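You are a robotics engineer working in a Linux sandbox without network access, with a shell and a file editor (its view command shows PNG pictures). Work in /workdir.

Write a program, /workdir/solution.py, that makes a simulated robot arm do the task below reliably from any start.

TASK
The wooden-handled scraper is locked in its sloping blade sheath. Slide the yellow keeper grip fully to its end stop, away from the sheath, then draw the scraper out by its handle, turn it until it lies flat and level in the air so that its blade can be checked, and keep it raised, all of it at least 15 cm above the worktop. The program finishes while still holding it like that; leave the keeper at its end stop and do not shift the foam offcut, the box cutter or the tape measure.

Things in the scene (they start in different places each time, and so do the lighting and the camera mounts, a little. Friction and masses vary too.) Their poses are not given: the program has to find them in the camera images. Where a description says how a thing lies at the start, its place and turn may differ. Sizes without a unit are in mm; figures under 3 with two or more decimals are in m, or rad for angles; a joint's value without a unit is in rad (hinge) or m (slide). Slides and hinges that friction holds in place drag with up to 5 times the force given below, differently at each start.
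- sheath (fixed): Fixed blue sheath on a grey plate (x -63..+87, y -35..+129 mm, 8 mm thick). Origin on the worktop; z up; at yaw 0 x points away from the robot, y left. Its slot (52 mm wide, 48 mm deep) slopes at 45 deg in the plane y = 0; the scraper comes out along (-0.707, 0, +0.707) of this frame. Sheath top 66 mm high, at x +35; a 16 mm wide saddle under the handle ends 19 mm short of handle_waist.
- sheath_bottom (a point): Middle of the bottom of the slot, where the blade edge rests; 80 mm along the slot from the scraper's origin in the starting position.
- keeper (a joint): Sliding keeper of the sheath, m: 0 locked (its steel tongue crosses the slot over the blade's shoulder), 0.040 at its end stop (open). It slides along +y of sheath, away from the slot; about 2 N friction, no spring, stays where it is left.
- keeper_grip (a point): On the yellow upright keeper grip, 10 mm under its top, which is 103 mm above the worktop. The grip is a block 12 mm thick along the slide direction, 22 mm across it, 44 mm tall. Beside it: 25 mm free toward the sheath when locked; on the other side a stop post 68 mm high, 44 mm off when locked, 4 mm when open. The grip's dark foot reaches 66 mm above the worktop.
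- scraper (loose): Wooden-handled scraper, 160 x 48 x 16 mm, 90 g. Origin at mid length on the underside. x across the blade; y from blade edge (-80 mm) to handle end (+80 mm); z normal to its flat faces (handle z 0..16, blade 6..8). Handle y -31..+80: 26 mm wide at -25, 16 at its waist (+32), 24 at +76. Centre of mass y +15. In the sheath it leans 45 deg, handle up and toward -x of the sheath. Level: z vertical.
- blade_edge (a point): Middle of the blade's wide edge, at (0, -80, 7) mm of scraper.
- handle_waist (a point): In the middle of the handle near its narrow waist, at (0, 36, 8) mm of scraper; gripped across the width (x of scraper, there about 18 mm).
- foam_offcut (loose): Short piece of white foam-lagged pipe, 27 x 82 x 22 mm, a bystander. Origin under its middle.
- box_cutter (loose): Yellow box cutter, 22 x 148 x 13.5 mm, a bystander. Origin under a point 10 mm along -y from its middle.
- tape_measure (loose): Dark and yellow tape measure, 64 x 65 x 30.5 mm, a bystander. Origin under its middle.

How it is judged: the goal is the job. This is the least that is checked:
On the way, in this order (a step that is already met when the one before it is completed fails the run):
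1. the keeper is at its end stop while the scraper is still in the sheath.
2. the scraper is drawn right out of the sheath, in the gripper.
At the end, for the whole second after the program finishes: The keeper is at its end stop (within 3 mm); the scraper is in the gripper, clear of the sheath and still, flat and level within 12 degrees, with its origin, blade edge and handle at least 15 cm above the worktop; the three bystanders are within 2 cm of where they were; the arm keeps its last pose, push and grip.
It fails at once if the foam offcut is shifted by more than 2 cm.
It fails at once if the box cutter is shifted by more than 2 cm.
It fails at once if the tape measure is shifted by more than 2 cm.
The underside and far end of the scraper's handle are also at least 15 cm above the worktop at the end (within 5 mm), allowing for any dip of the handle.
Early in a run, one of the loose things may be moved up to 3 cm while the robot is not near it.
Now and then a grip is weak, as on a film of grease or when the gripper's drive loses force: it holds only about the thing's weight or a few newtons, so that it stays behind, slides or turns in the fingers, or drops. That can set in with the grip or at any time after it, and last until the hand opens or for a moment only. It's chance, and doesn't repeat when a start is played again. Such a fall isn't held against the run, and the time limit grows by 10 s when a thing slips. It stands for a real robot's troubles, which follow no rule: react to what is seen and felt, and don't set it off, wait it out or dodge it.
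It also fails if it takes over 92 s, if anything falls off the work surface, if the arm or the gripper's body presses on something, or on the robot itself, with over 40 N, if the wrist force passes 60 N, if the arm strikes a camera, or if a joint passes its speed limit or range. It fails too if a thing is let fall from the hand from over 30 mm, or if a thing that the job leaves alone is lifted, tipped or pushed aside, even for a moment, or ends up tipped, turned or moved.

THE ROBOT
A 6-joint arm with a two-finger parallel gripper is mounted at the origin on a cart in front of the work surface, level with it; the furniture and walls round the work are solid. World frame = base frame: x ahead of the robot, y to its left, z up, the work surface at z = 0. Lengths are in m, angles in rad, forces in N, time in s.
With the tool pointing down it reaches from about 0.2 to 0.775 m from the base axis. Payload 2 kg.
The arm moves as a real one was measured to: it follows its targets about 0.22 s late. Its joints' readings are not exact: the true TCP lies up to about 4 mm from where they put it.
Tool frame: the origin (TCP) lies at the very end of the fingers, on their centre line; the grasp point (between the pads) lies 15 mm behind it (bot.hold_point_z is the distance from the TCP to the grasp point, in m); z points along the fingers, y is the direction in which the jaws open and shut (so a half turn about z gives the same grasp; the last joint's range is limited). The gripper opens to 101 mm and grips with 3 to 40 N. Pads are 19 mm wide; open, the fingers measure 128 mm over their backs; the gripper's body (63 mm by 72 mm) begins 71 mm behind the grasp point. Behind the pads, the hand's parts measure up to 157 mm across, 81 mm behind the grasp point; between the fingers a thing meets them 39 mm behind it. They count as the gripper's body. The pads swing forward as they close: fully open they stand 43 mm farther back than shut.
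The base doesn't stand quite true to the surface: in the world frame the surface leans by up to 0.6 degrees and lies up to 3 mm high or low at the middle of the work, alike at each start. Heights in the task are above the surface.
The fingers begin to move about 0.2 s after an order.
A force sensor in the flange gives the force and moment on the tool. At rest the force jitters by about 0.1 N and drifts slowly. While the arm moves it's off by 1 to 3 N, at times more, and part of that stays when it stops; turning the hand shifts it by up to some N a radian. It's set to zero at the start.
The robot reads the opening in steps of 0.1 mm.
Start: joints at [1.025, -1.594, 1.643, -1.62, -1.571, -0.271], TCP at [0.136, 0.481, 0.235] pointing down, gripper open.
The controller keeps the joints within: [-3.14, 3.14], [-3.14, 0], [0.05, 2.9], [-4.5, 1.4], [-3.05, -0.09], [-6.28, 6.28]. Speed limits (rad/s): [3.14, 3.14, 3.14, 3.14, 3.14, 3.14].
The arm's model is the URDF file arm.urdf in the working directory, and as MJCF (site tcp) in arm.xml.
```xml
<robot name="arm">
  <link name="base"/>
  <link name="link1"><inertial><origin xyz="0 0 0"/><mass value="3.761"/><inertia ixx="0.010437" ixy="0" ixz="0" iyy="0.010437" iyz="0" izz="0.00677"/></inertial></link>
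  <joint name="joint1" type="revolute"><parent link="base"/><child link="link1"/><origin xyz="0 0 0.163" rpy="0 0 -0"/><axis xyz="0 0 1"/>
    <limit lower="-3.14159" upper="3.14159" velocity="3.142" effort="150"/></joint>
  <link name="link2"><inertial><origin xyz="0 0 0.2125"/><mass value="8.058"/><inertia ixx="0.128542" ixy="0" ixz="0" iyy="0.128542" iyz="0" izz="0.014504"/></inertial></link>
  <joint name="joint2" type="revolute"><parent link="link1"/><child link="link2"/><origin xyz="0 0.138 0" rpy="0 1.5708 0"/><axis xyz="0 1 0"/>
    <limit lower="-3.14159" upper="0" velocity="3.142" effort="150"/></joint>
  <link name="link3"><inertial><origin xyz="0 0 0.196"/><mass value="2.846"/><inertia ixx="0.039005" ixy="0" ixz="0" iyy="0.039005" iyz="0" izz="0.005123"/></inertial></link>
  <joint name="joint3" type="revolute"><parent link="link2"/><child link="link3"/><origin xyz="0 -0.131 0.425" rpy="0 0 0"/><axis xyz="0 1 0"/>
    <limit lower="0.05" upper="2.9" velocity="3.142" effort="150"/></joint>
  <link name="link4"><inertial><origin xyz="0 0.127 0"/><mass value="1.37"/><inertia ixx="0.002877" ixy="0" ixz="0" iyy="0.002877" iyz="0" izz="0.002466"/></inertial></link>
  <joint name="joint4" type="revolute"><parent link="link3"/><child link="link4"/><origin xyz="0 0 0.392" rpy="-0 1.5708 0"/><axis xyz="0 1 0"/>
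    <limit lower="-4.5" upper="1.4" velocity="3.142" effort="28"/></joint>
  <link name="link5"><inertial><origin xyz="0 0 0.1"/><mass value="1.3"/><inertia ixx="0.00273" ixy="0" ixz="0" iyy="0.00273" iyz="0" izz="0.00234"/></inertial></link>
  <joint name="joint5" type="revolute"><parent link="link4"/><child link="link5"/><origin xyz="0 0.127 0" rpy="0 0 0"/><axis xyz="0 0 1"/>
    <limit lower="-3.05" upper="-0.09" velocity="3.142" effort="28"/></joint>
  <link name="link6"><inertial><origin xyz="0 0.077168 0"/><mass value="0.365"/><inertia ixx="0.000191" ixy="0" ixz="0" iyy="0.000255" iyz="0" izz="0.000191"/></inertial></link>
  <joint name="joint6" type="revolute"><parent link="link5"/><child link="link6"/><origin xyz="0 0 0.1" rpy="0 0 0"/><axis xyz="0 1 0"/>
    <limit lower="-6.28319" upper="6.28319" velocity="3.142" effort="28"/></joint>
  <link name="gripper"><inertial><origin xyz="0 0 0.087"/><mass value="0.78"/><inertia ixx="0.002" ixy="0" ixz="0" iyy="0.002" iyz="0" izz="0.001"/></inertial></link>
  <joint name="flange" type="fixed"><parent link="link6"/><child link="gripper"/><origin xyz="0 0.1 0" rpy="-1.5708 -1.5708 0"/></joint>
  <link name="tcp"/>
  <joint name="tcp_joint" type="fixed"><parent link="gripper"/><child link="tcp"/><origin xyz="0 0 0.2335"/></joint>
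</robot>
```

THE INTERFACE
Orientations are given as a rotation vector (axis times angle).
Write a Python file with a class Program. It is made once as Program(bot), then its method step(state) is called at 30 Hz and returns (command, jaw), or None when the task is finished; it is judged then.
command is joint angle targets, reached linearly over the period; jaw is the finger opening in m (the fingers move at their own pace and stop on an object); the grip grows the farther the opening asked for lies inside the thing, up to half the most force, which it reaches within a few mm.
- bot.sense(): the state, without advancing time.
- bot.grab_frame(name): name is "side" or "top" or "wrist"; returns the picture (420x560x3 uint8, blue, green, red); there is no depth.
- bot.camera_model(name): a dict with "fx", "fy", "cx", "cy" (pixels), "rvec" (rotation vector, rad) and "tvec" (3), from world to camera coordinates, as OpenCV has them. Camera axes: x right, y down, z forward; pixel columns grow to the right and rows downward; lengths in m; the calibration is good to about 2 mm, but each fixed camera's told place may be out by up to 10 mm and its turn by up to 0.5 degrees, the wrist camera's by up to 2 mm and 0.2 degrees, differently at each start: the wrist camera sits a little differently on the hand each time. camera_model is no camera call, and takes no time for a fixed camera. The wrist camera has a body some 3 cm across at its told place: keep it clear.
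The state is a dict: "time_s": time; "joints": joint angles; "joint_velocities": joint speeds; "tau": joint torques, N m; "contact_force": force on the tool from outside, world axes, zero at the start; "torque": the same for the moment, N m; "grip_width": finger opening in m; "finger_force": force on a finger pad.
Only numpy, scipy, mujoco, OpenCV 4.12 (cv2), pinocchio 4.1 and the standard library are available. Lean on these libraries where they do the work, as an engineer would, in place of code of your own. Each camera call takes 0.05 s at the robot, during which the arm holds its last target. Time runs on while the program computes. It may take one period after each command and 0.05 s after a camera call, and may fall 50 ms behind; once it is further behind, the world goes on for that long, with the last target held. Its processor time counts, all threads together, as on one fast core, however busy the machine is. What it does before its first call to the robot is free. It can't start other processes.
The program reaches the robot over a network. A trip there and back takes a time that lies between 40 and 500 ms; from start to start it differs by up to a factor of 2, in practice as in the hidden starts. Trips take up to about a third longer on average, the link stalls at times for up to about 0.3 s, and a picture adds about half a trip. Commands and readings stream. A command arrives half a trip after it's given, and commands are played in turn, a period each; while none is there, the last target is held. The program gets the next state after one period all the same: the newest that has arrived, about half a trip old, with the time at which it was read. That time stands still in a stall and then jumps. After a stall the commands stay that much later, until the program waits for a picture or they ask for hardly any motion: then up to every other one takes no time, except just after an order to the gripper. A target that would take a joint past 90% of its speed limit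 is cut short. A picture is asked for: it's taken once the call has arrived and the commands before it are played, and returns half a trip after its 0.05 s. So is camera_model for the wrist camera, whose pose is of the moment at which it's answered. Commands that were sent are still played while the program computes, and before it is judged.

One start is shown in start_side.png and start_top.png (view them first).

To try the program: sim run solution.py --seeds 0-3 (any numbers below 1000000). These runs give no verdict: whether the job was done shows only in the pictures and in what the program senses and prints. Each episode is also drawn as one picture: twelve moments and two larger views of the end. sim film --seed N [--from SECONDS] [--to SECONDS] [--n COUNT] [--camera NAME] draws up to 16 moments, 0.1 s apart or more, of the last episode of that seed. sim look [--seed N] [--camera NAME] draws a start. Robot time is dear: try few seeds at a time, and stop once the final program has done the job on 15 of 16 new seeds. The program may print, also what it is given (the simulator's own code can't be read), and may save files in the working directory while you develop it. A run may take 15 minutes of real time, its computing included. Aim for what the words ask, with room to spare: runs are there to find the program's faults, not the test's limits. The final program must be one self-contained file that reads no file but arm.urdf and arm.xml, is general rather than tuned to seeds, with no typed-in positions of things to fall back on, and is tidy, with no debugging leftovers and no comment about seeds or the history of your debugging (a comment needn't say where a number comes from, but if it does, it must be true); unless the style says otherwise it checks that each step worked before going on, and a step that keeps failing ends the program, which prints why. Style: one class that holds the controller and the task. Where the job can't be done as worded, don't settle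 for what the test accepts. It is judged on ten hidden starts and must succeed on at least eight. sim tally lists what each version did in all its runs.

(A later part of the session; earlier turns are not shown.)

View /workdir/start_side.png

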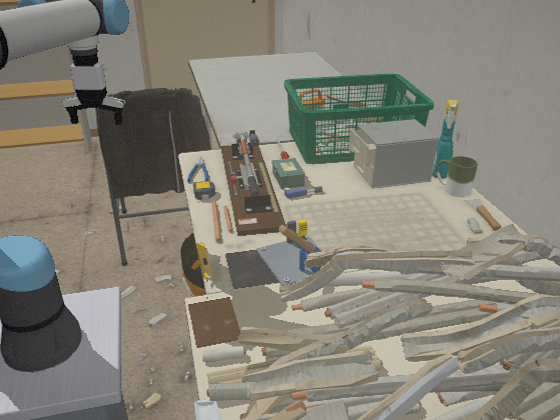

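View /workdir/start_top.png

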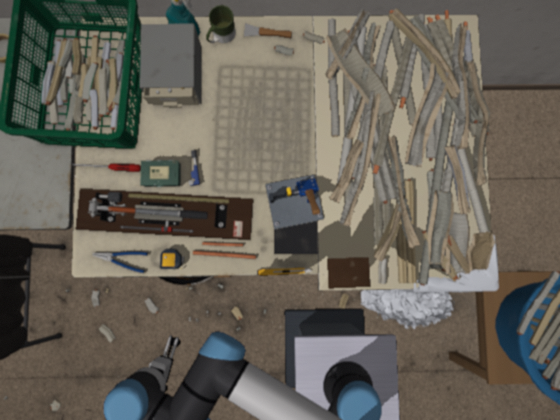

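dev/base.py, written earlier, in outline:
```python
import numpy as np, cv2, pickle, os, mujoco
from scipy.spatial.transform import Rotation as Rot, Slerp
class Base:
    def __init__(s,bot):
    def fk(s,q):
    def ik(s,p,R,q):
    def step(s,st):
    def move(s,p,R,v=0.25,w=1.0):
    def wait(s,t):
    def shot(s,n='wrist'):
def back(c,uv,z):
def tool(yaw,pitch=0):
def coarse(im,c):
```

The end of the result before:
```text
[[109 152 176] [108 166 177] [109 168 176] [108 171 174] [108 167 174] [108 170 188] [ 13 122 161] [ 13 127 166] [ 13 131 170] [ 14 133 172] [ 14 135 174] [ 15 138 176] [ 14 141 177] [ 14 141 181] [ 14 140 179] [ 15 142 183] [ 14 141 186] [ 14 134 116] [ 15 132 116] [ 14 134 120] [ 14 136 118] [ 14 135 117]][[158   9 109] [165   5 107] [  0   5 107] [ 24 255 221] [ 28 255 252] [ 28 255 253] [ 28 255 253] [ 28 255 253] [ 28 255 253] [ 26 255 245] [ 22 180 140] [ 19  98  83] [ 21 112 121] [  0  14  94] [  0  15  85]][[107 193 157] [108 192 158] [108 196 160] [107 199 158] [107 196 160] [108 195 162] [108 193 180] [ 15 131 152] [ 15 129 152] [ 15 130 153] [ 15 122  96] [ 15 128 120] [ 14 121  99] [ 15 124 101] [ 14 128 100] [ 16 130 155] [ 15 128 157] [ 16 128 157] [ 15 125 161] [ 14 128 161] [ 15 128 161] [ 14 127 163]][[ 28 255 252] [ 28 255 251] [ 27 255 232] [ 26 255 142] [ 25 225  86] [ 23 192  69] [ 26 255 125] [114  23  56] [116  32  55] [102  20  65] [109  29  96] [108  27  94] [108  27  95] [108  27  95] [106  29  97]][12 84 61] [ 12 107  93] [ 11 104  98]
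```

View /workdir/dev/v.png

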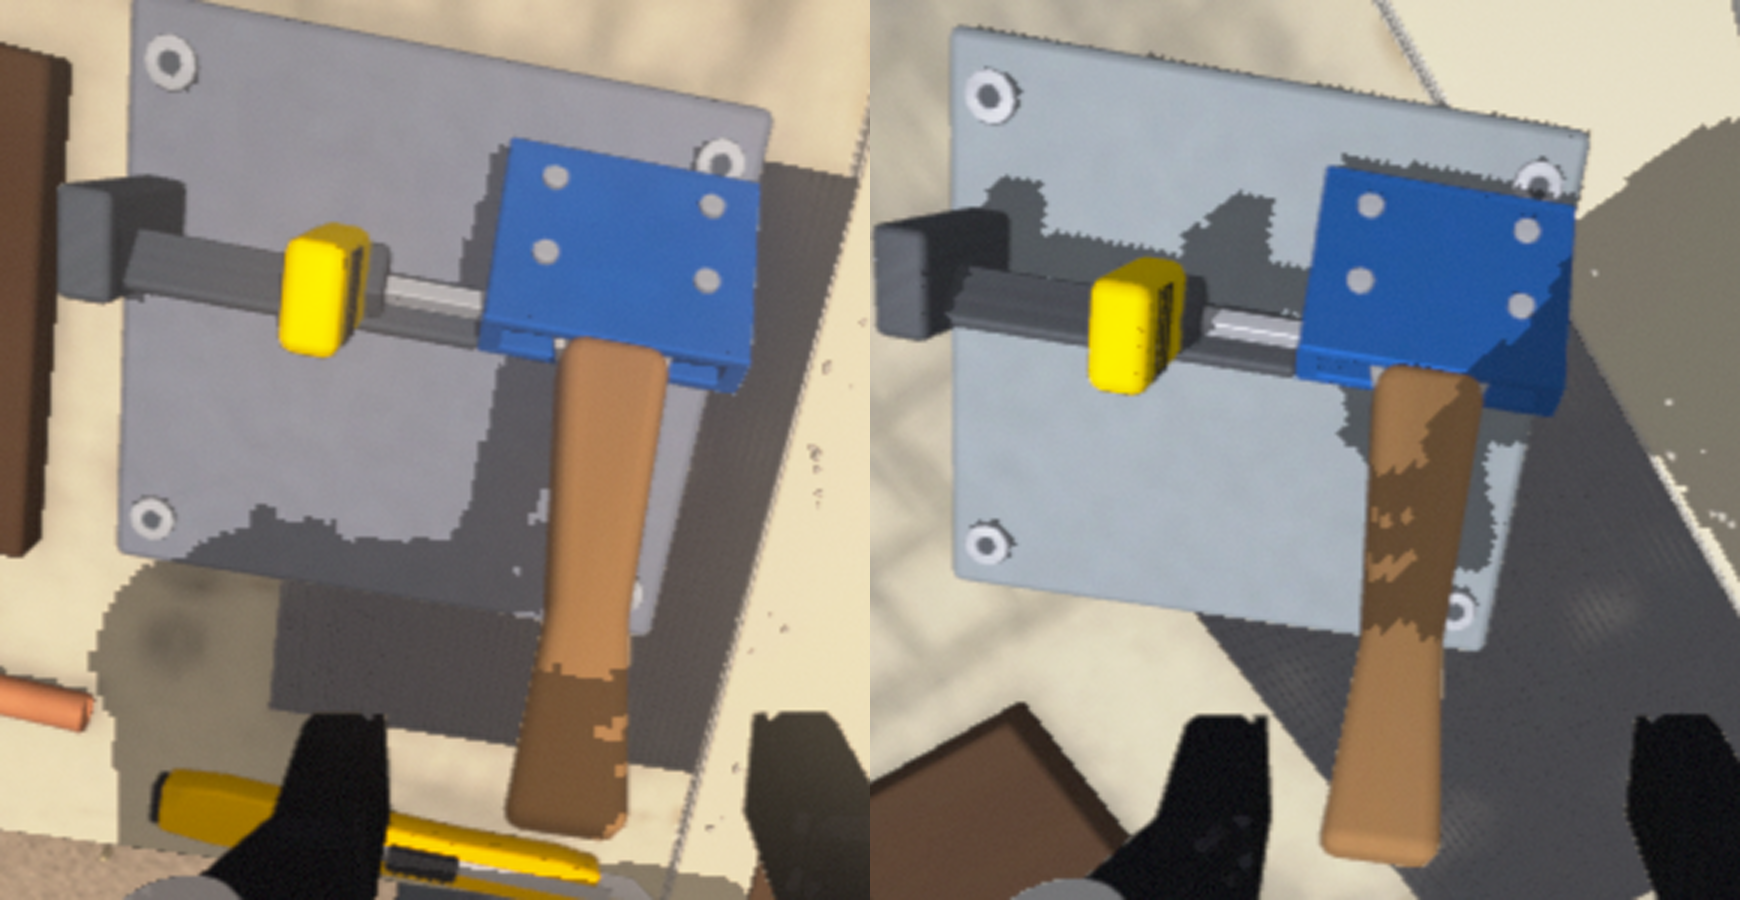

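```bash
cd /workdir; cat > dev/a3.py <<'E'
import pickle,sys,cv2,numpy as np
sys.path.insert(0,'dev')
from base import *
from scipy.optimize import least_squares as ls
np.set_printoptions(precision=4,suppress=True,linewidth=150)
def proj(c,P):
    X=Rot.from_rotvec(c['rvec']).apply(P)+c['tvec']; return X[...,:2]/X[...,2:]*[c['fx'],c['fy']]+[c['cx'],c['cy']]
def big(m):
    n,l,st,ce=cv2.connectedComponentsWithStats(m); return (l==1+np.argmax(st[1:,4])).astype(np.uint8)
def riv(im):
    h=cv2.cvtColor(im,cv2.COLOR_BGR2HSV); m=big(cv2.inRange(h,(100,120,30),(120,255,255)))
    n,l,st,ce=cv2.connectedComponentsWithStats(1-m,connectivity=4)
    return np.array([ce[i] for i in range(1,n) if 12<st[i,4]<200])
A=np.linspace(0,2*np.pi,16,endpoint=False);DIR=np.c_[np.cos(A),np.sin(A)]
def blob(im,lo,hi,uv):
    h=cv2.cvtColor(im,cv2.COLOR_BGR2HSV); m=cv2.morphologyEx(cv2.inRange(h,lo,hi),cv2.MORPH_OPEN,np.ones((3,3)))
    n,l,st,ce=cv2.connectedComponentsWithStats(m)
    i=min([i for i in range(1,n) if st[i,4]>200],key=lambda i:np.linalg.norm(ce[i]-uv))
    return (np.argwhere(l==i)[:,::-1]@DIR.T).max(0)+.5
for f,cor in [('dev/p1_23130.pk',[(133,-8),(772,110),(648,635),(117,553)]),('dev/p1_23445.pk',[(952-870,26),(1590-870,131),(1483-870,651),(953-870,577)])]:
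    d=pickle.load(open(f,'rb'));S=d['shots']
    p,yaw=coarse(*S[0][1:3])
    P=np.array([back(S[4][2],((u+.5)/3-.5+110,(v+.5)/3-.5),.008) for u,v in cor])
    M=np.array([[.087,.129],[.087,-.035],[-.063,-.035],[-.063,.129]])
    r=ls(lambda x:(Rot.from_euler('z',x[2]).apply(np.c_[M,np.zeros(4)])[:,:2]+x[:2]-P[:,:2]).ravel(),[*p[:2],yaw]);print('plate',r.x,r.fun,p,yaw)
    o=np.r_[r.x[:2],0];Z=Rot.from_euler('z',r.x[2])
    obs=[]
    for k in range(2,9):
        u=riv(S[k][1]); 
        if len(u)!=4: print(k,len(u)); continue
        L=np.array([Z.inv().apply(back(S[k][2],a,.05)-o) for a in u])
        idx=np.argsort((L[:,1]>L[:,1].mean())*1+L[:,0]); obs.append((S[k][2],u[idx]))
    r=ls(lambda x:np.concatenate([(proj(c,Z.apply(x.reshape(4,3))+o)-u).ravel() for c,u in obs]),np.tile([.05,0,.05],4))
    print(r.x.reshape(4,3),r.fun.reshape(len(obs),-1).round(1))
    def box(x): return np.array([[x[0]+a*x[3],x[1]+b*x[4],z] for a in(-1,1) for b in(-1,1) for z in (x[2],x[5])])
    ob=[(S[k][2],blob(S[k][1],(21,170,60),(35,255,255),proj(S[k][2],Z.apply([.03,.06,.085])+o))) for k in (2,3,4,5,7,8)]
    r=ls(lambda x:np.concatenate([(proj(c,Z.apply(box(x))+o)@DIR.T).max(0)-u for c,u in ob]),[.03,.06,.103,.011,.006,.06]);print('keeper',r.x,r.fun.reshape(-1,16).round(1))
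    def hand(x):
        L=np.array([[a*w,y,z] for a in(-1,1) for w,y in((.013,-.028),(.012,.079)) for z in(.001,.015)])
        B=np.array([[0,1,0],[-.7071,0,.7071],[.7071,0,.7071]]);B[0]=np.cross(B[1],B[2])
        return L@B+x
    ob=[(S[k][2],blob(S[k][1],(10,105,60),(18,175,255),proj(S[k][2],Z.apply([-.02,.0,.09])+o))) for k in (2,3,4,6,8)]
    r=ls(lambda x:np.concatenate([(proj(c,Z.apply(hand(x))+o)@DIR.T).max(0)-u for c,u in ob]),[0,0,.07],loss='soft_l1');print('handle',r.x,r.fun.reshape(-1,16).round(1))
E
python dev/a3.py
```

```text
plate [ 0.5187  0.1408 -0.0128] [ 0.0011  0.0014  0.0006 -0.0013 -0.0008 -0.0008 -0.0009  0.0007] [0.5564 0.1555 0.05  ] 0.1525547449336302
5 3
8 3
[[ 0.0478 -0.0182  0.0544]
 [ 0.0632 -0.0184  0.0385]
 [ 0.0479  0.0196  0.0541]
 [ 0.0633  0.0195  0.0384]] [[-0.2 -0.2 -0.2 -0.2  0.  -0.2  0.  -0.2]
 [ 0.3 -0.5  0.3 -0.2  0.2 -0.4  0.2 -0.5]
 [-0.1 -1.1 -0.  -1.1 -0.1 -1.1 -0.1 -1. ]
 [ 1.7  0.6  1.6  0.6  1.8  0.7  1.7  0.6]
 [ 0.2  0.1  0.2 -0.   0.2  0.   0.1  0. ]]
keeper [0.036  0.0636 0.1031 0.0102 0.0044 0.0666] [[-0.7 -0.2  0.6  0.7  0.6 -0.1 -0.1 -0.8 -2.2 -1.5 -0.6 -0.2  0.1 -0.4 -0.   0.2]
 [ 0.1 -0.   1.   1.   0.2 -0.2 -0.2 -1.5 -2.6 -1.9 -1.2 -1.1 -1.  -0.8  0.3  0.3]
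 [-0.3  1.7  0.2 -0.1 -0.5 -0.8 -0.9 -1.3 -2.5 -1.7 -0.4  0.3  0.5  0.1  0.9  0.4]
 [ 0.6  0.8  0.2 -0.6 -2.  -1.3 -0.4 -0.9 -1.1  3.3  7.1  9.8 10.   9.5  6.5  2.4]
 [-1.   0.3  1.2  1.2  0.9 -0.1 -0.2 -1.5 -2.6 -3.2 -3.2 -3.4 -3.2 -2.6 -1.4 -0.7]
 [ 0.3 -0.8 -0.5 -1.5 -2.2 -2.5 -1.7 -1.5 -1.8 -1.4  0.1  0.9  1.4  1.5  2.2  1.3]]
handle [-0.      0.0008  0.0748] [[ 0.9  0.7  0.5 -0.5 -0.7 -0.1  1.4  2.1  2.5  3.4  3.6  2.2  0.4 -0.   1.4  1.7]
 [ 1.6  1.1  0.3 -1.5 -3.2 -2.   1.   2.2  3.   4.6  4.3  2.6  0.5  0.1  1.4  2. ]
 [ 1.6  1.1  0.1 -0.8 -1.9 -0.4  1.7  2.3  2.4  3.9  4.5  2.9  0.1  0.2  1.9  2.3]
 [ 4.9  1.5  0.8  0.2 -0.4 -1.4  0.9  0.2 -1.6 -4.  -0.5  1.8  3.   3.6  6.1  6. ]
 [ 1.7  1.7  3.5  3.9  3.7  3.8  5.1  4.7  2.8  2.8  2.6  1.6 -0.5 -1.1  0.7  0.6]]
plate [ 0.5914  0.1335 -0.7458] [ 0.0016  0.0001 -0.0003 -0.0012 -0.0008  0.     -0.0004  0.001 ] [0.6271 0.1057 0.05  ] -0.5957413729946054
8 5
[[ 0.0475 -0.0178  0.0557]
 [ 0.0629 -0.0179  0.0401]
 [ 0.0475  0.0199  0.0554]
 [ 0.0629  0.0198  0.0399]] [[-0.2 -0.1 -0.1 -0.1 -0.  -0.1  0.1 -0.1]
 [ 0.1 -0.2  0.1 -0.2  0.1 -0.1  0.1 -0.1]
 [-0.7 -1.  -0.6 -1.  -0.6 -1.  -0.6 -1. ]
 [-0.8  0.2 -0.6  0.1 -0.8  0.1 -0.8  0. ]
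 [-0.1 -0.9  0.1 -0.9  0.  -0.8 -0.  -0.8]
 [-0.2  0.8 -0.2  0.8 -0.1  0.7 -0.2  0.7]]
keeper [0.0352 0.0642 0.1023 0.0099 0.005  0.0626] [[-0.2  0.3  1.2  1.   0.7 -0.3 -0.1 -0.2 -0.4 -0.7  0.1  0.2 -0.6 -0.4  0.5  0.2]
 [-0.3  0.   0.8  0.3 -0.3 -0.   0.6  0.3 -0.1 -0.8  0.2  0.2  0.2 -0.1  0.8  0.3]
 [-1.2 -0.8 -0.8 -0.8 -0.9 -1.1  0.3  0.3 -0.5 -0.   0.9  0.4  0.2 -0.3  0.6  0.1]
 [-2.9 -1.6 -0.8 -0.6 -0.8  0.6  1.   1.1  1.3  1.2  1.8  0.8 -0.6 -0.4 -0.3 -1.3]
 [-1.2 -0.   0.4 -0.3 -0.9 -0.5  0.1 -0.1 -0.4 -0.3  0.5  0.5  0.3 -0.2  0.3 -0.1]
 [ 2.1 -1.  -0.3 -0.7 -1.  -1.5 -0.8 -1.  -0.1 -0.2  1.   1.3  0.6  0.9  1.2  1. ]]
handle [-0.0007  0.0012  0.0758] [[ 1.5  1.   0.8  0.2 -0.7  0.6  2.4  2.7  2.5  2.7  3.   1.6 -0.9 -0.   1.2  1.5]
 [ 1.3  1.1  0.5 -1.  -2.1 -0.4  2.3  3.3  3.1  3.3  3.4  2.2 -0.1 -0.4  1.1  1.7]
 [ 1.7  0.5  0.1 -0.4 -1.6  0.1  2.1  3.3  3.1  4.   4.5  2.6 -0.7 -0.3  1.1  2. ]
 [ 4.2 -0.1 -1.  -1.9 -0.1 -1.   1.3  1.   0.4 -2.3  1.5  3.6  4.3  4.2  6.6  6.3]
 [ 0.9  1.4  3.2  3.   2.3  3.5  4.7  4.8  3.1  2.9  3.2  1.4 -0.8 -0.9  0.9  1.2]]
```

```bash
cd /workdir; cat > dev/a4.py <<'E'
import pickle,sys,cv2,numpy as np,glob
sys.path.insert(0,'dev')
from base import *
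np.set_printoptions(precision=4,suppress=True,linewidth=150)
b=Base(None)
for f in ['dev/p1_23130.pk','dev/p1_23445.pk']:
    d=pickle.load(open(f,'rb'))
    for n,im,c,q,j,st in d['shots'][2:]:
        p,R=b.fk(st['joints']);Rc=Rot.from_rotvec(c['rvec']).as_matrix();pc=-Rc.T@c['tvec']
        print(R.T@(pc-p),Rot.from_matrix(R.T@Rc.T).as_rotvec(),abs(q-st['joints']).max().round(5),st['grip_width'],st['contact_force'])
# clear-area test
out=[]
for f in sorted(glob.glob('dev/p0_*')):
    d=pickle.load(open(f,'rb'));im,c=d['top']
    g=cv2.GaussianBlur(im.astype(np.float32),(0,0),1.0);L=np.log(g+8)
    e=cv2.morphologyEx(L,cv2.MORPH_GRADIENT,np.ones((3,3))).max(2)
    v=im.copy();v[e>.2]=(0,0,255)
    for x in np.arange(.3,1,.1):
      for y in np.arange(-.1,.6,.1):
        X=Rot.from_rotvec(c['rvec']).apply([x,y,0])+c['tvec'];cv2.circle(v,(int(X[0]/X[2]*c['fx']+c['cx']),int(X[1]/X[2]*c['fy']+c['cy'])),1,(0,255,0) if np.hypot(x,y)<.76 else (255,0,0),-1)
    out.append(cv2.resize(v[20:320,130:400],None,fx=1.7,fy=1.7))
cv2.imwrite('dev/v.png',np.hstack(out))
E
python dev/a4.py
```

View /workdir/dev/v.png

```text
[ 0.0949 -0.0114 -0.1732] [-0.3358 -0.3349  1.5449] 1e-05 0.100008 [-5.1047  0.2769  0.4227]
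[ 0.0949 -0.0114 -0.1732] [-0.3358 -0.3349  1.5449] 0.0 0.100008 [-4.7314  0.1833  0.4165]
[ 0.0949 -0.0114 -0.1732] [-0.3358 -0.3349  1.5449] 1e-05 0.05994 [-4.6848  0.1861  0.3836]
[ 0.0949 -0.0114 -0.1732] [-0.3358 -0.3349  1.5449] 1e-05 0.030024 [0.2659 1.0865 0.6901]
[ 0.0949 -0.0114 -0.1732] [-0.3358 -0.3349  1.5449] 1e-05 0.018036 [-7.5079  4.7663  0.2252]
[ 0.0949 -0.0114 -0.1732] [-0.3358 -0.3349  1.5449] 1e-05 -0.0 [-2.9716  0.1713  0.7511]
[ 0.0949 -0.0114 -0.1732] [-0.3358 -0.3349  1.5449] 1e-05 0.100008 [-5.6509  0.2837 -2.1234]
[ 0.0949 -0.0114 -0.1732] [-0.3358 -0.3349  1.5449] 1e-05 0.100008 [  4.0275 -10.0888  -0.2218]
[ 0.0949 -0.0114 -0.1732] [-0.3358 -0.3349  1.5449] 1e-05 0.100008 [ 4.6549 -9.8843 -0.156 ]
[ 0.0949 -0.0114 -0.1732] [-0.3358 -0.3349  1.5449] 1e-05 0.05994 [  4.9945 -10.3492  -0.1987]
[ 0.0949 -0.0114 -0.1732] [-0.3358 -0.3349  1.5449] 1e-05 0.030024 [ 2.2871 -0.743  -0.0517]
[ 0.0949 -0.0114 -0.1732] [-0.3358 -0.3349  1.5449] 1e-05 0.018036 [ -4.386  -13.0096  -0.5331]
[ 0.0949 -0.0114 -0.1732] [-0.3358 -0.3349  1.5449] 1e-05 -0.0 [ 4.184  -9.2774 -3.0653]
[ 0.0949 -0.0114 -0.1732] [-0.3358 -0.3349  1.5449] 1e-05 0.100008 [ 4.2088 -9.8216  4.0188]
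```

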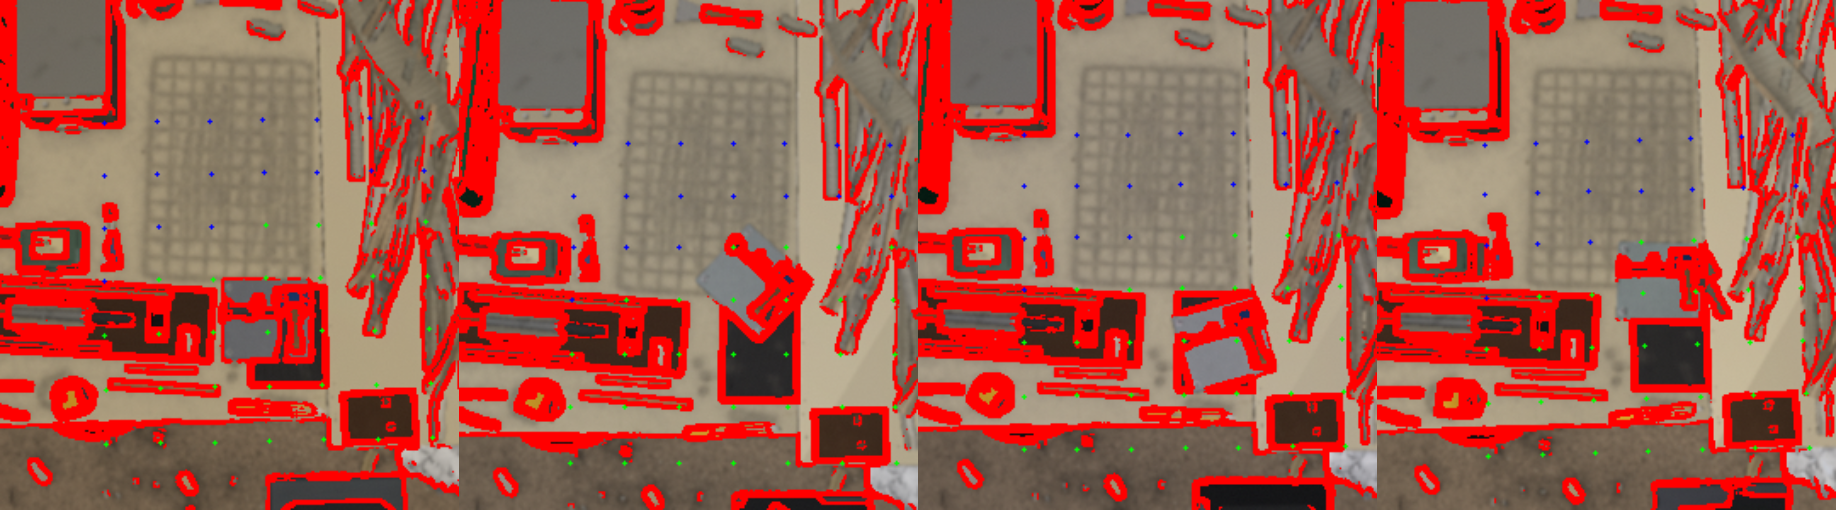

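```bash
cd /workdir; cat > solution.py <<'E'
"""Unlock the sheath's keeper, draw the scraper and hold it level in the air.

Poses are 4x4 matrices in the world frame. The task is a generator that yields once per
control period. A tool pose places the grasp point, not the TCP.
"""
from collections import namedtuple

import cv2
import mujoco
import numpy as np
from scipy.optimize import least_squares
from scipy.spatial.transform import Rotation

RATE = 30

# Sheath frame, m.
SEAT_ORIGIN = (0.0, 0.0, 0.075)          # the sheathed scraper's origin
SLOT_SLOPE = np.radians(45)
SLOT_DEPTH = 0.048
RIVETS = np.array([[x, y, z] for x, z in ((0.0477, 0.055), (0.0631, 0.0395)) for y in (-0.019, 0.019)])
BLUE_FACE = np.array([[x, y, z] for x, z in ((0.035, 0.066), (0.069, 0.032)) for y in (-0.032, 0.032)])
PLATE = np.array([[x, y, 0.008] for x in (-0.063, 0.087) for y in (-0.035, 0.129)])
KEEPER_GRIP = np.array([0.0355, 0.063, 0.093])   # when locked
KEEPER_TRAVEL = 0.040
KEEPER_BLOCK = np.array([KEEPER_GRIP + (i * (0.011 - r), j * (0.006 - s), z)
                         for i in (-1, 1) for j in (-1, 1)
                         for r, s, z in ((0, 0.002, -0.028), (0.002, 0, -0.028), (0, 0.002, 0.008),
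                                         (0.002, 0, 0.008), (0.002, 0.002, 0.010))])

# Scraper frame, m. The handle is two convex parts that meet at the waist.
BLADE_EDGE = np.array([0.0, -0.080, 0.007])
WAIST = np.array([0.0, 0.036, 0.008])
HANDLE_END = np.array([0.0, 0.080, 0.0])
HANDLE_MIDDLE = np.array([0.0, 0.0245, 0.008])
HANDLE = [np.array([(i * (w - r), y, 0.008 + j * (h - s)) for y, w, h in sections
                    for i in (-1, 1) for j in (-1, 1) for r, s in ((0, 0.0035), (0.0035, 0))])
          for sections in (((-0.031, 0.0105, 0.006), (-0.026, 0.013, 0.008), (0.032, 0.008, 0.008)),
                           ((0.032, 0.008, 0.008), (0.076, 0.012, 0.008), (0.080, 0.0095, 0.006)))]

BLUE = ((100, 120, 30), (122, 255, 255))         # HSV ranges
YELLOW = ((21, 150, 60), (35, 255, 255))
WOOD = (0.35, -0.43)                             # log(R/G), log(B/G), refined per camera

OPEN = 0.100
CLEAR_HEIGHT = 0.24                              # grasp point, for travel and for the final hold
LEVEL_TOLERANCE = np.radians(4)
MAX_TOOL_PITCH = np.radians(68)
ATTEMPTS = 4

View = namedtuple("View", "name image intrinsics from_world")


class Failure(Exception):
    """A step kept failing; the message says which."""


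def pose(position=(0, 0, 0), rotation=np.eye(3)):
    T = np.eye(4)
    T[:3, :3], T[:3, 3] = rotation, position
    return T


def turn(axes, angles):
    return Rotation.from_euler(axes, angles).as_matrix()


def apply(T, points):
    return np.asarray(points) @ T[:3, :3].T + T[:3, 3]


def shifted(T, offset):
    return pose(T[:3, 3] + offset, T[:3, :3])


def tool_pose(position, heading, pitch=0.0):
    """Fingers down, camera on the side of `heading`; `pitch` swings the fingertips that way."""
    return pose(position, turn("ZY", (heading, -pitch)) @ np.diag([1.0, -1.0, -1.0]))


def scraper_rotation(heading, dip):
    """The blade points to `heading`, `dip` below the horizontal."""
    return turn("ZYZ", (heading, dip, np.pi / 2))


def heading_of(tool):
    return np.arctan2(tool[0, 1], -tool[1, 1])


def dip_towards(direction, heading):
    """Angle of a direction below the horizontal one that points to `heading`."""
    return np.arctan2(-direction[2], direction[0] * np.cos(heading) + direction[1] * np.sin(heading))


def project(view, points):
    p = apply(view.from_world, points)
    return p[..., :2] / np.maximum(p[..., 2:], 0.02) * view.intrinsics[:2] + view.intrinsics[2:]


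def unproject(view, pixels, height):
    """Where the rays through pixels meet a horizontal plane."""
    camera = np.linalg.inv(view.from_world)
    xy = (np.asarray(pixels, float) - view.intrinsics[2:]) / view.intrinsics[:2]
    rays = np.concatenate([xy, np.ones_like(xy[..., :1])], axis=-1) @ camera[:3, :3].T
    return camera[:3, 3] + rays * (height - camera[2, 3]) / rays[..., 2:]


def colour_mask(view, limits):
    return cv2.inRange(cv2.cvtColor(view.image, cv2.COLOR_BGR2HSV), *limits) // 255


def chroma(view):
    log = np.log(cv2.GaussianBlur(view.image.astype(np.float32), (0, 0), 0.6) + 2)
    return log[..., [2, 0]] - log[..., [1]]


def blobs(mask, min_area):
    count, labels, stats, _ = cv2.connectedComponentsWithStats(mask)
    return [(labels == i).astype(np.uint8) for i in range(1, count) if stats[i, 4] >= min_area]


def pixels_of(mask):
    return np.argwhere(mask)[:, ::-1].astype(float)


def silhouette(view, parts):
    canvas = np.zeros(view.image.shape[:2], np.uint8)
    for part in parts:
        hull = cv2.convexHull(np.round(project(view, part) * 16).astype(np.int32))
        cv2.fillConvexPoly(canvas, hull, 1, shift=4)
    return canvas


def touching(mask, region):
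    """The blobs of a mask that reach into a region."""
    count, labels = cv2.connectedComponents(mask)
    keep = np.zeros(count, np.uint8)
    keep[labels[region > 0]] = 1
    keep[0] = 0
    return keep[labels]


def overlap(a, b):
    return cv2.countNonZero(a & b) / max(cv2.countNonZero(a | b), 1)


def outline(mask, count=120):
    contours, _ = cv2.findContours(mask, cv2.RETR_EXTERNAL, cv2.CHAIN_APPROX_NONE)
    points = np.concatenate([c[:, 0] for c in contours] + [np.zeros((0, 2))])
    return points[::max(1, len(points) // count)]


def outline_error(view, parts, points):
    """Signed distance in pixels from a mask's outline to the silhouette of convex parts."""
    distances = []
    for part in parts:
        corners = project(view, part)
        hull = corners[cv2.convexHull(corners.astype(np.float32), returnPoints=False)[:, 0]]
        edges = np.roll(hull, -1, axis=0) - hull
        normals = edges[:, ::-1] * (1, -1) / (np.linalg.norm(edges, axis=1, keepdims=True) + 1e-9)
        distances.append((points @ normals.T - np.sum(hull * normals, axis=1)).max(axis=1))
    return np.min(distances, axis=0) + 0.5


def handle_parts(scraper):
    return [apply(scraper, part) for part in HANDLE]


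def keeper_parts(sheath, slide):
    return [apply(sheath, KEEPER_BLOCK + (0, slide, 0))]


def seated_scraper(sheath):
    return sheath @ pose(SEAT_ORIGIN, scraper_rotation(0, SLOT_SLOPE))


class Program:
    def __init__(self, bot):
        self.bot = bot
        self.model = mujoco.MjModel.from_xml_path("arm.xml")
        self.data = mujoco.MjData(self.model)
        self.state = None
        self.target = None
        self.jaw = OPEN
        self.cameras = {}        # name -> (intrinsics, pose in the world, or on the tool for the wrist)
        self.wood = {name: np.array(WOOD) for name in ("top", "side", "wrist")}
        self.sheath = None
        self.clear_spot = None
        self.task = self.run()

    def step(self, state):
        self.state = state
        if self.target is None:
            self.target = np.array(state["joints"], float)
        try:
            next(self.task)
        except StopIteration:
            return None
        except Failure as failure:
            self.report(f"giving up: {failure}")
            return None
        return self.target.copy(), self.jaw

    def report(self, text):
        print(f"{self.state['time_s']:5.1f} s  {text}")

    # ---------------------------------------------------------------- task

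    def run(self):
        self.read_cameras()
        top, side = self.look("top"), self.look("side")
        self.sheath = self.find_sheath(top)
        slide = yield from self.survey_sheath()
        self.calibrate_fixed_camera(side, slide)
        self.clear_spot = self.find_clear_spot(top)
        yield from self.open_keeper(slide)

        scraper = seated_scraper(self.sheath)
        for attempt in range(ATTEMPTS):
            if attempt:
                scraper = yield from self.find_scraper()
            if (yield from self.take_scraper(scraper)) and (yield from self.hold_level()):
                self.report("done: the keeper is at its stop and the scraper is held level")
                return
        raise Failure("the scraper could not be kept in the hand")

    def survey_sheath(self):
        """Refine the sheath's pose from two wrist views; returns the keeper's slide."""
        views = []
        for position, pitch in (((-0.075, 0.035, 0.215), 0.45), ((-0.02, 0.035, 0.20), 0.0)) * 2:
            yield from self.move(self.sheath @ tool_pose(position, 0, pitch), speed=0.35)
            yield from self.settle()
            view = self.look("wrist")
            fit = self.fit_sheath(views + [view])
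            if fit is not None:
                views.append(view)
                self.sheath, slide = fit
            if len(views) == 2:
                self.learn_wood(view, seated_scraper(self.sheath))
                return slide
        raise Failure("the wrist camera does not recognise the sheath")

    def open_keeper(self, slide):
        for _ in range(ATTEMPTS):
            yield from self.push_keeper(slide)
            slide = yield from self.inspect_keeper()
            if slide > KEEPER_TRAVEL - 0.0015:
                return
        raise Failure("the keeper does not reach its end stop")

    def push_keeper(self, slide):
        """Pinch the grip and slide it until the end stop is felt."""
        along = self.sheath[:3, 1]
        grip = self.sheath @ tool_pose(KEEPER_GRIP + (0, slide, 0), 0)
        self.jaw = 0.032
        yield from self.move(shifted(grip, (0, 0, 0.045)))
        yield from self.settle()
        if (yield from self.move(grip, speed=0.06, force_limit=12)):
            yield from self.close_jaw()
            rest = self.force()
            run_up = max(KEEPER_TRAVEL - slide - 0.004, 0)
            yield from self.move(shifted(grip, along * run_up), speed=0.035, force_limit=25)
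            for _ in range(7 * RATE):
                if (rest - self.force()) @ along > 16:
                    break
                self.command(shifted(self.tool(), along * 0.002 / RATE))
                yield
            yield from self.move(shifted(self.tool(), -along * 0.001), min_time=0.2)
        yield from self.open_jaw(0.032)
        yield from self.move(shifted(self.tool(), (0, 0, 0.06)))

    def inspect_keeper(self):
        self.jaw = 0.06
        yield from self.move(self.sheath @ tool_pose((-0.01, 0.04, 0.185), 0))
        yield from self.settle()
        fit = self.fit_sheath([self.look("wrist")])
        if fit is None:
            raise Failure("the keeper is not in view")
        self.report(f"keeper at {1000 * fit[1]:.1f} mm")
        return fit[1]

    def take_scraper(self, scraper):
        """Grip the handle at its waist and raise the scraper; True if it is then in the hand."""
        axis = scraper[:3, 1]
        heading = np.arctan2(-axis[1], -axis[0])
        dip = dip_towards(-axis, heading)
        pitch = np.clip(dip, -0.44, 0.44) - dip
        grasp = tool_pose(apply(scraper, WAIST), heading, pitch)
        grasp[2, 3] = max(grasp[2, 3], 0.0)
        self.jaw = 0.045
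        yield from self.move(shifted(grasp, -0.055 * grasp[:3, 2]))
        yield from self.settle()
        yield from self.move(grasp, speed=0.06, force_limit=12)
        yield from self.close_jaw()
        self.report(f"gripped {self.state['grip_width']} {self.state['finger_force']}")
        self.held = np.linalg.inv(self.tool()) @ scraper
        self.look("wrist")
        yield from self.move(shifted(self.tool(), 0.03 * axis), speed=0.05, force_limit=20)
        yield from self.settle()
        self.look("wrist")
        yield from self.move(shifted(self.tool(), 0.055 * axis), speed=0.08, force_limit=20)
        yield from self.move(shifted(self.tool(), (0, 0, CLEAR_HEIGHT - self.tool()[2, 3])))
        return True

    def hold_level(self):
        yield from self.move(tool_pose((*self.clear_spot[:2] - (0.036, 0), CLEAR_HEIGHT), 0, 0.44))
        yield from self.settle()
        self.look("wrist"), self.look("side"), self.look("top")
        return True

    # ---------------------------------------------------------------- perception

    def read_cameras(self):
        for name in self.wood:
            camera = self.bot.camera_model(name)
            placed = np.linalg.inv(pose(camera["tvec"], Rotation.from_rotvec(camera["rvec"]).as_matrix()))
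            if name == "wrist":
                placed = np.linalg.inv(self.tool()) @ placed
            self.cameras[name] = (np.array([camera[k] for k in ("fx", "fy", "cx", "cy")]), placed)

    def look(self, name):
        """Take a picture; the arm must be at rest."""
        intrinsics, placed = self.cameras[name]
        image = self.bot.grab_frame(name)
        if name == "wrist":
            placed = self.forward(self.bot.sense()["joints"]) @ placed
        return View(name, image, intrinsics, np.linalg.inv(placed))

    def wood_mask(self, view, tolerance=0.12):
        mask = np.linalg.norm(chroma(view) - self.wood[view.name], axis=2) < tolerance
        mask &= view.image[..., 2] > 45
        return cv2.morphologyEx(mask.astype(np.uint8), cv2.MORPH_OPEN, np.ones((3, 3), np.uint8))

    def learn_wood(self, view, scraper):
        inside = cv2.erode(silhouette(view, handle_parts(scraper)), np.ones((3, 3), np.uint8))
        inside &= self.wood_mask(view, 0.2)
        if cv2.countNonZero(inside) > 30:
            self.wood[view.name] = np.median(chroma(view)[inside > 0], axis=0)

    def find_sheath(self, top):
        """Rough pose: the blue blob and yaw that best put yellow and wood where they belong."""
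        blue = colour_mask(top, BLUE)
        maps = [cv2.GaussianBlur(m.astype(np.float32), (0, 0), 1.5)
                for m in (blue, colour_mask(top, YELLOW), self.wood_mask(top, 0.2))]
        handle = apply(seated_scraper(np.eye(4)), [(0, y, 0.016) for y in np.linspace(-0.02, 0.07, 8)])
        samples = (RIVETS, KEEPER_GRIP[None], handle)
        face = BLUE_FACE.mean(axis=0)
        size = np.array(blue.shape[::-1]) - 1
        best_score, best = 0.02, None
        for blob in blobs(blue, 60):
            centre = unproject(top, pixels_of(blob).mean(axis=0), face[2])
            if np.linalg.norm(centre[:2]) > 0.9:
                continue
            for yaw in np.radians(np.arange(-180, 180, 2)):
                sheath = pose(centre, turn("z", yaw)) @ pose(-face)
                score = 1.0
                for likelihood, points in zip(maps, samples):
                    u, v = np.clip(np.round(project(top, apply(sheath, points))), 0, size).astype(int).T
                    score *= likelihood[v, u].mean()
                if score > best_score:
                    best_score, best = score, sheath
        if best is None:
            raise Failure("the top camera does not show the sheath")
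        return best

    def find_rivets(self, view):
        """Pixels of the four rivets, in the order of RIVETS, or None."""
        face = touching(colour_mask(view, BLUE), silhouette(view, [apply(self.sheath, BLUE_FACE)]))
        _, _, stats, centres = cv2.connectedComponentsWithStats(1 - face, connectivity=4)
        holes = centres[(stats[:, 4] > 10) & (stats[:, 4] < 200)]
        expected = project(view, apply(self.sheath, RIVETS))
        best_error, best = 6.0, None
        for hole in holes:
            gaps = np.linalg.norm((expected - expected[0] + hole)[:, None] - holes, axis=2)
            if gaps.min(axis=1).mean() < best_error:
                best_error, best = gaps.min(axis=1).mean(), holes[gaps.argmin(axis=1)]
        return best

    def fit_sheath(self, views):
        """Sheath pose and keeper slide from the rivets and the yellow grip, or None."""
        seen = []
        for view in views:
            rivets = self.find_rivets(view)
            track = np.concatenate(keeper_parts(self.sheath, 0) + keeper_parts(self.sheath, KEEPER_TRAVEL))
            region = silhouette(view, [track])
            grips = blobs(touching(colour_mask(view, YELLOW), region), 100)
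            if rivets is None or not grips:
                return None
            seen.append((view, rivets, max(grips, key=lambda grip: overlap(grip, region))))
        view, _, grip = seen[-1]
        centre = unproject(view, pixels_of(grip).mean(axis=0), KEEPER_GRIP[2] - 0.008)
        slide = apply(np.linalg.inv(self.sheath), centre)[1] - KEEPER_GRIP[1]
        seen = [(view, rivets, outline(grip, 40)) for view, rivets, grip in seen]

        def moved(x):
            return self.sheath @ pose(x[:3], turn("z", x[3]))

        def errors(x):
            sheath = moved(x)
            parts = [[moved(x)[2, 3] / 0.003]]
            for view, rivets, edge in seen:
                parts.append(2 * (project(view, apply(sheath, RIVETS)) - rivets).ravel())
                parts.append(0.7 * outline_error(view, keeper_parts(sheath, x[4]), edge))
            return np.concatenate(parts)

        x = least_squares(errors, [0, 0, 0, 0, slide], x_scale=[1, 1, 1, 10, 1], max_nfev=15).x
        fit = least_squares(errors, x, x_scale=[1, 1, 1, 10, 1], loss="cauchy", max_nfev=15)
        if np.median(np.abs(fit.fun)) > 1.5:
            return None
        return moved(fit.x), fit.x[4]

    def calibrate_fixed_camera(self, view, slide):
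        """Shift a fixed camera's image centre so that it agrees with the wrist camera."""
        scraper = seated_scraper(self.sheath)
        reach = 16
        score = 0
        for mask, parts in ((self.wood_mask(view, 0.2), handle_parts(scraper)),
                            (colour_mask(view, YELLOW), keeper_parts(self.sheath, slide))):
            template = silhouette(view, parts).astype(np.float32)[reach:-reach, reach:-reach]
            score = score + cv2.matchTemplate(mask.astype(np.float32), template, cv2.TM_CCORR)
        shift = np.array(cv2.minMaxLoc(score)[3]) - reach
        intrinsics = view.intrinsics + (0, 0, *shift)
        self.cameras[view.name] = (intrinsics, self.cameras[view.name][1])
        self.learn_wood(view._replace(intrinsics=intrinsics), scraper)

    def find_clear_spot(self, top):
        """The roomiest bare, reachable patch of worktop near the sheath."""
        smooth = cv2.GaussianBlur(top.image.astype(np.float32), (0, 0), 1.0)
        edges = cv2.morphologyEx(np.log(smooth + 8), cv2.MORPH_GRADIENT, np.ones((3, 3), np.uint8))
        rows, columns = np.indices(smooth.shape[:2])
        ground = unproject(top, np.dstack([columns, rows]), 0.0)
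        away = np.linalg.norm(ground - self.sheath[:3, 3], axis=2)
        brightness = smooth.mean(axis=2)
        bare = (edges.max(axis=2) < 0.25) & (brightness > 0.65 * np.percentile(brightness[away < 0.3], 80))
        bare &= silhouette(top, [apply(self.sheath, PLATE)]) == 0
        metres_per_pixel = np.linalg.norm(ground[0, 1] - ground[0, 0])
        room = cv2.distanceTransform(bare.astype(np.uint8), cv2.DIST_L2, 5) * metres_per_pixel
        merit = np.minimum(room, 0.13) - 0.05 * away
        merit[(np.linalg.norm(ground, axis=2) > 0.82) | (away > 0.35)] = -np.inf
        return ground[np.unravel_index(merit.argmax(), merit.shape)]

    # ---------------------------------------------------------------- control

    def forward(self, joints):
        self.data.qpos[:] = joints
        mujoco.mj_kinematics(self.model, self.data)
        tcp = pose(self.data.site_xpos[0], self.data.site_xmat[0].reshape(3, 3))
        return shifted(tcp, -self.bot.hold_point_z * tcp[:3, 2])

    def tool(self):
        """The commanded tool pose."""
        return self.forward(self.target)

    def force(self):
        return np.array(self.state["contact_force"])

    def inverse(self, goal, joints):
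        """Joint angles for a tool pose, near `joints`; None if it is out of reach."""
        jacobian = np.zeros((6, 6))
        body = self.model.site_bodyid[0]
        low, high = self.model.jnt_range.T + [[0.05], [-0.05]]
        for _ in range(40):
            now = self.forward(joints)
            error = np.r_[goal[:3, 3] - now[:3, 3], cv2.Rodrigues(goal[:3, :3] @ now[:3, :3].T)[0][:, 0]]
            if np.abs(error).max() < 2e-5:
                return joints
            mujoco.mj_comPos(self.model, self.data)
            mujoco.mj_jac(self.model, self.data, jacobian[:3], jacobian[3:], now[:3, 3].copy(), body)
            change = np.linalg.lstsq(jacobian, error, rcond=1e-4)[0]
            joints = np.clip(joints + change / max(1, np.abs(change).max() / 0.3), low, high)
        return None

    def command(self, goal):
        joints = self.inverse(goal, self.target)
        if joints is None:
            raise Failure(f"the pose at {goal[:3, 3].round(3)} is out of reach")
        self.target = joints

    def move(self, goal, speed=0.25, force_limit=None, min_time=0.4):
        """Straight, smooth move at a mean speed; stops and returns False at the force limit."""
        start, rest = self.tool(), self.force()
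        travel = goal[:3, 3] - start[:3, 3]
        swing = Rotation.from_matrix(goal[:3, :3] @ start[:3, :3].T).as_rotvec()
        steps = int(RATE * max(min_time, np.linalg.norm(travel) / speed, np.linalg.norm(swing) / 0.9))
        for i in range(1, steps + 1):
            if force_limit and np.linalg.norm(self.force() - rest) > force_limit:
                self.target = np.array(self.state["joints"], float)
                return False
            s = (1 - np.cos(np.pi * i / steps)) / 2
            self.command(pose(start[:3, 3] + s * travel, cv2.Rodrigues(s * swing)[0] @ start[:3, :3]))
            yield
        return True

    def wait(self, condition, timeout):
        """Wait until a condition holds in three fresh readings, or the time is up."""
        start = last = self.state["time_s"]
        count = 0
        while count < 3 and last - start < timeout:
            yield
            if self.state["time_s"] > last:
                last = self.state["time_s"]
                count = count + 1 if condition() else 0

    def settle(self):
        yield from self.wait(lambda: np.abs(self.state["joints"] - self.target).max() < 1e-3, 1.5)

    def close_jaw(self):
        yield from self.settle()
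        self.jaw = 0.0
        yield from self.wait(lambda: self.state["finger_force"] > 15 or self.state["grip_width"] < 0.002, 2.2)

    def open_jaw(self, width):
        self.jaw = width
        yield from self.wait(lambda: self.state["grip_width"] > width - 0.003, 2.0)
E
cat > dev/tail.py <<'E'

import pickle as _pk
_P=Program
class Program(_P):
    def __init__(s,bot):
        s.log=[];s.views=[];super().__init__(bot)
    def look(s,n):
        v=super().look(n); s.views.append((s.state['time_s'],tuple(v),s.tool(),s.state['grip_width'])); return v
    def step(s,st):
        try: r=super().step(st)
        except Exception:
            import traceback; print(traceback.format_exc()); r=None
        s.log.append((dict(st),s.target.copy(),s.jaw))
        if r is None:
            k=int(abs(s.bot.camera_model('top')['tvec'][0])*1e5); print('log',k,'sheath',s.sheath[:3,3].round(4),round(np.arctan2(s.sheath[1,0],s.sheath[0,0]),3),'spot',np.round(s.clear_spot,3) if s.clear_spot is not None else None)
            _pk.dump(dict(log=s.log,views=s.views,sheath=s.sheath,wood=s.wood,cameras=s.cameras,spot=s.clear_spot),open('/workdir/dev/r_%d.pk'%k,'wb'))
        return r
E
cat > dev/off.py <<'E'
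import sys,pickle,numpy as np,cv2,time,glob
sys.path.insert(0,'.')
from solution import *
np.set_printoptions(precision=4,suppress=True,linewidth=170)
class B: hold_point_z=.015
def mk(n,im,c): return View(n,im,np.array([c[k] for k in('fx','fy','cx','cy')]),pose(c['tvec'],Rotation.from_rotvec(c['rvec']).as_matrix()))
def load(k):
    d=pickle.load(open('dev/r_%s.pk'%k,'rb'));P=Program(B());P.sheath=d['sheath'];P.wood=d['wood'];P.cameras=d['cameras'];P.clear_spot=d['spot'];P.state={'time_s':0}
    return P,d,[View(*v[1]) for v in d['views']]
def sheet(ims,f,n=3):
    ims=list(ims)
    while len(ims)%n: ims.append(ims[0]*0)
    cv2.imwrite(f,np.vstack([np.hstack(ims[i:i+n]) for i in range(0,len(ims),n)]))
E
cat > dev/t1.py <<'E'
from off import *
for f in ['dev/p1_23130.pk','dev/p1_23445.pk']:
    S=[mk(*s[:3]) for s in pickle.load(open(f,'rb'))['shots']]
    P=Program(B());t=time.time();P.sheath=P.find_sheath(S[0]);print(time.time()-t,P.sheath[:3,3],np.arctan2(P.sheath[1,0],P.sheath[0,0]))
    for vs in ([2],[3],[4],[7],[8],[3,8]):
        t=time.time();r=P.fit_sheath([S[i] for i in vs])
        print(vs,time.time()-t,r and (r[0][:3,3],np.arctan2(r[0][1,0],r[0][0,0]),r[1]))
    P.sheath=r[0];P.cameras['side']=(0,0);P.calibrate_fixed_camera(S[1],0);P.learn_wood(S[3],seated_scraper(P.sheath));print(P.cameras['side'][0]-S[1].intrinsics,P.wood,P.find_clear_spot(S[0]))
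E
python dev/t1.py
```

```text
0.05481290817260742 [ 0.5049  0.1571 -0.    ] -0.03490658503988659
[2] 0.0035080909729003906 None
[3] 0.0026552677154541016 None
[4] 0.01734638214111328 (array([ 0.518 ,  0.1412, -0.0025]), np.float64(-0.016121716234038415), np.float64(0.001421295059739152))
[7] 0.004862308502197266 None
[8] 0.013875961303710938 (array([ 0.5179,  0.1416, -0.0023]), np.float64(-0.024422801504691713), np.float64(0.0011138109676919073))
[3, 8] 0.0051882266998291016 None
Traceback (most recent call last):
  File "/workdir/dev/t1.py", line 8, in <module>
    P.sheath=r[0];P.cameras['side']=(0,0);P.calibrate_fixed_camera(S[1],0);P.learn_wood(S[3],seated_scraper(P.sheath));print(P.cameras['side'][0]-S[1].intrinsics,P.wood,P.find_clear_spot(S[0]))
             ~^^^
TypeError: 'NoneType' object is not subscriptable
```

```bash
cd /workdir; python - <<'E'
s=open('solution.py').read()
s=s.replace("""            region = silhouette(view, [track])
""","""            region = cv2.dilate(silhouette(view, [track]), np.ones((61, 61), np.uint8))
""")
s=s.replace("parts = [[moved(x)[2, 3] / 0.003]]","parts = [[sheath[2, 3] / 0.003]]")
open('solution.py','w').write(s)
E
python dev/t1.py
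```

```text
0.05451631546020508 [ 0.5049  0.1571 -0.    ] -0.03490658503988659
[2] 0.01850605010986328 (array([ 0.5187,  0.1415, -0.0006]), np.float64(-0.016011659212230425), np.float64(0.0006246379101615362))
[3] 0.015362977981567383 (array([ 0.5184,  0.1416, -0.0013]), np.float64(-0.0163436981497765), np.float64(0.0006719055312921604))
[4] 0.01778101921081543 (array([ 0.518 ,  0.1412, -0.0025]), np.float64(-0.016121716234038415), np.float64(0.001421295059739152))
[7] 0.012224912643432617 (array([0.5192, 0.1418, 0.0001]), np.float64(-0.01329892937612893), np.float64(0.0003241044210950003))
[8] 0.01457071304321289 (array([ 0.5179,  0.1416, -0.0023]), np.float64(-0.024422801504691713), np.float64(0.0011138109676919073))
[3, 8] 0.026387929916381836 (array([ 0.5181,  0.1414, -0.0023]), np.float64(-0.018098502311395558), np.float64(0.0009827793146611492))
[0. 0. 2. 1.] {'top': array([ 0.35, -0.43]), 'side': array([ 0.2666, -0.4264], dtype=float32), 'wrist': array([ 0.3261, -0.404 ], dtype=float32)} [0.7367 0.1646 0.    ]
0.06465864181518555 [ 0.5909  0.1427 -0.    ] -0.8028514559173916
[2] 0.012212514877319336 (array([ 0.5918,  0.1345, -0.0005]), np.float64(-0.7487836571340335), np.float64(0.00046668033734595046))
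[3] 0.011206388473510742 (array([ 0.5915,  0.1347, -0.0012]), np.float64(-0.7487628353243814), np.float64(0.00048694003222185257))
[4] 0.016420841217041016 (array([ 0.5911,  0.1345, -0.0005]), np.float64(-0.7484362102457738), np.float64(0.0007170621682012651))
[7] 0.017513751983642578 (array([0.5924, 0.134 , 0.0006]), np.float64(-0.7450827455919751), np.float64(0.00019545659519669347))
[8] 0.015437841415405273 (array([ 0.5911,  0.1352, -0.0012]), np.float64(-0.7505527390676483), np.float64(0.0007474726107320786))
[3, 8] 0.023311138153076172 (array([ 0.5912,  0.1347, -0.0021]), np.float64(-0.7482866858705883), np.float64(0.0007938073803729546))
[ 0.  0. -1.  1.] {'top': array([ 0.35, -0.43]), 'side': array([ 0.24  , -0.3774], dtype=float32), 'wrist': array([ 0.2883, -0.4063], dtype=float32)} [0.7446 0.3417 0.    ]
```

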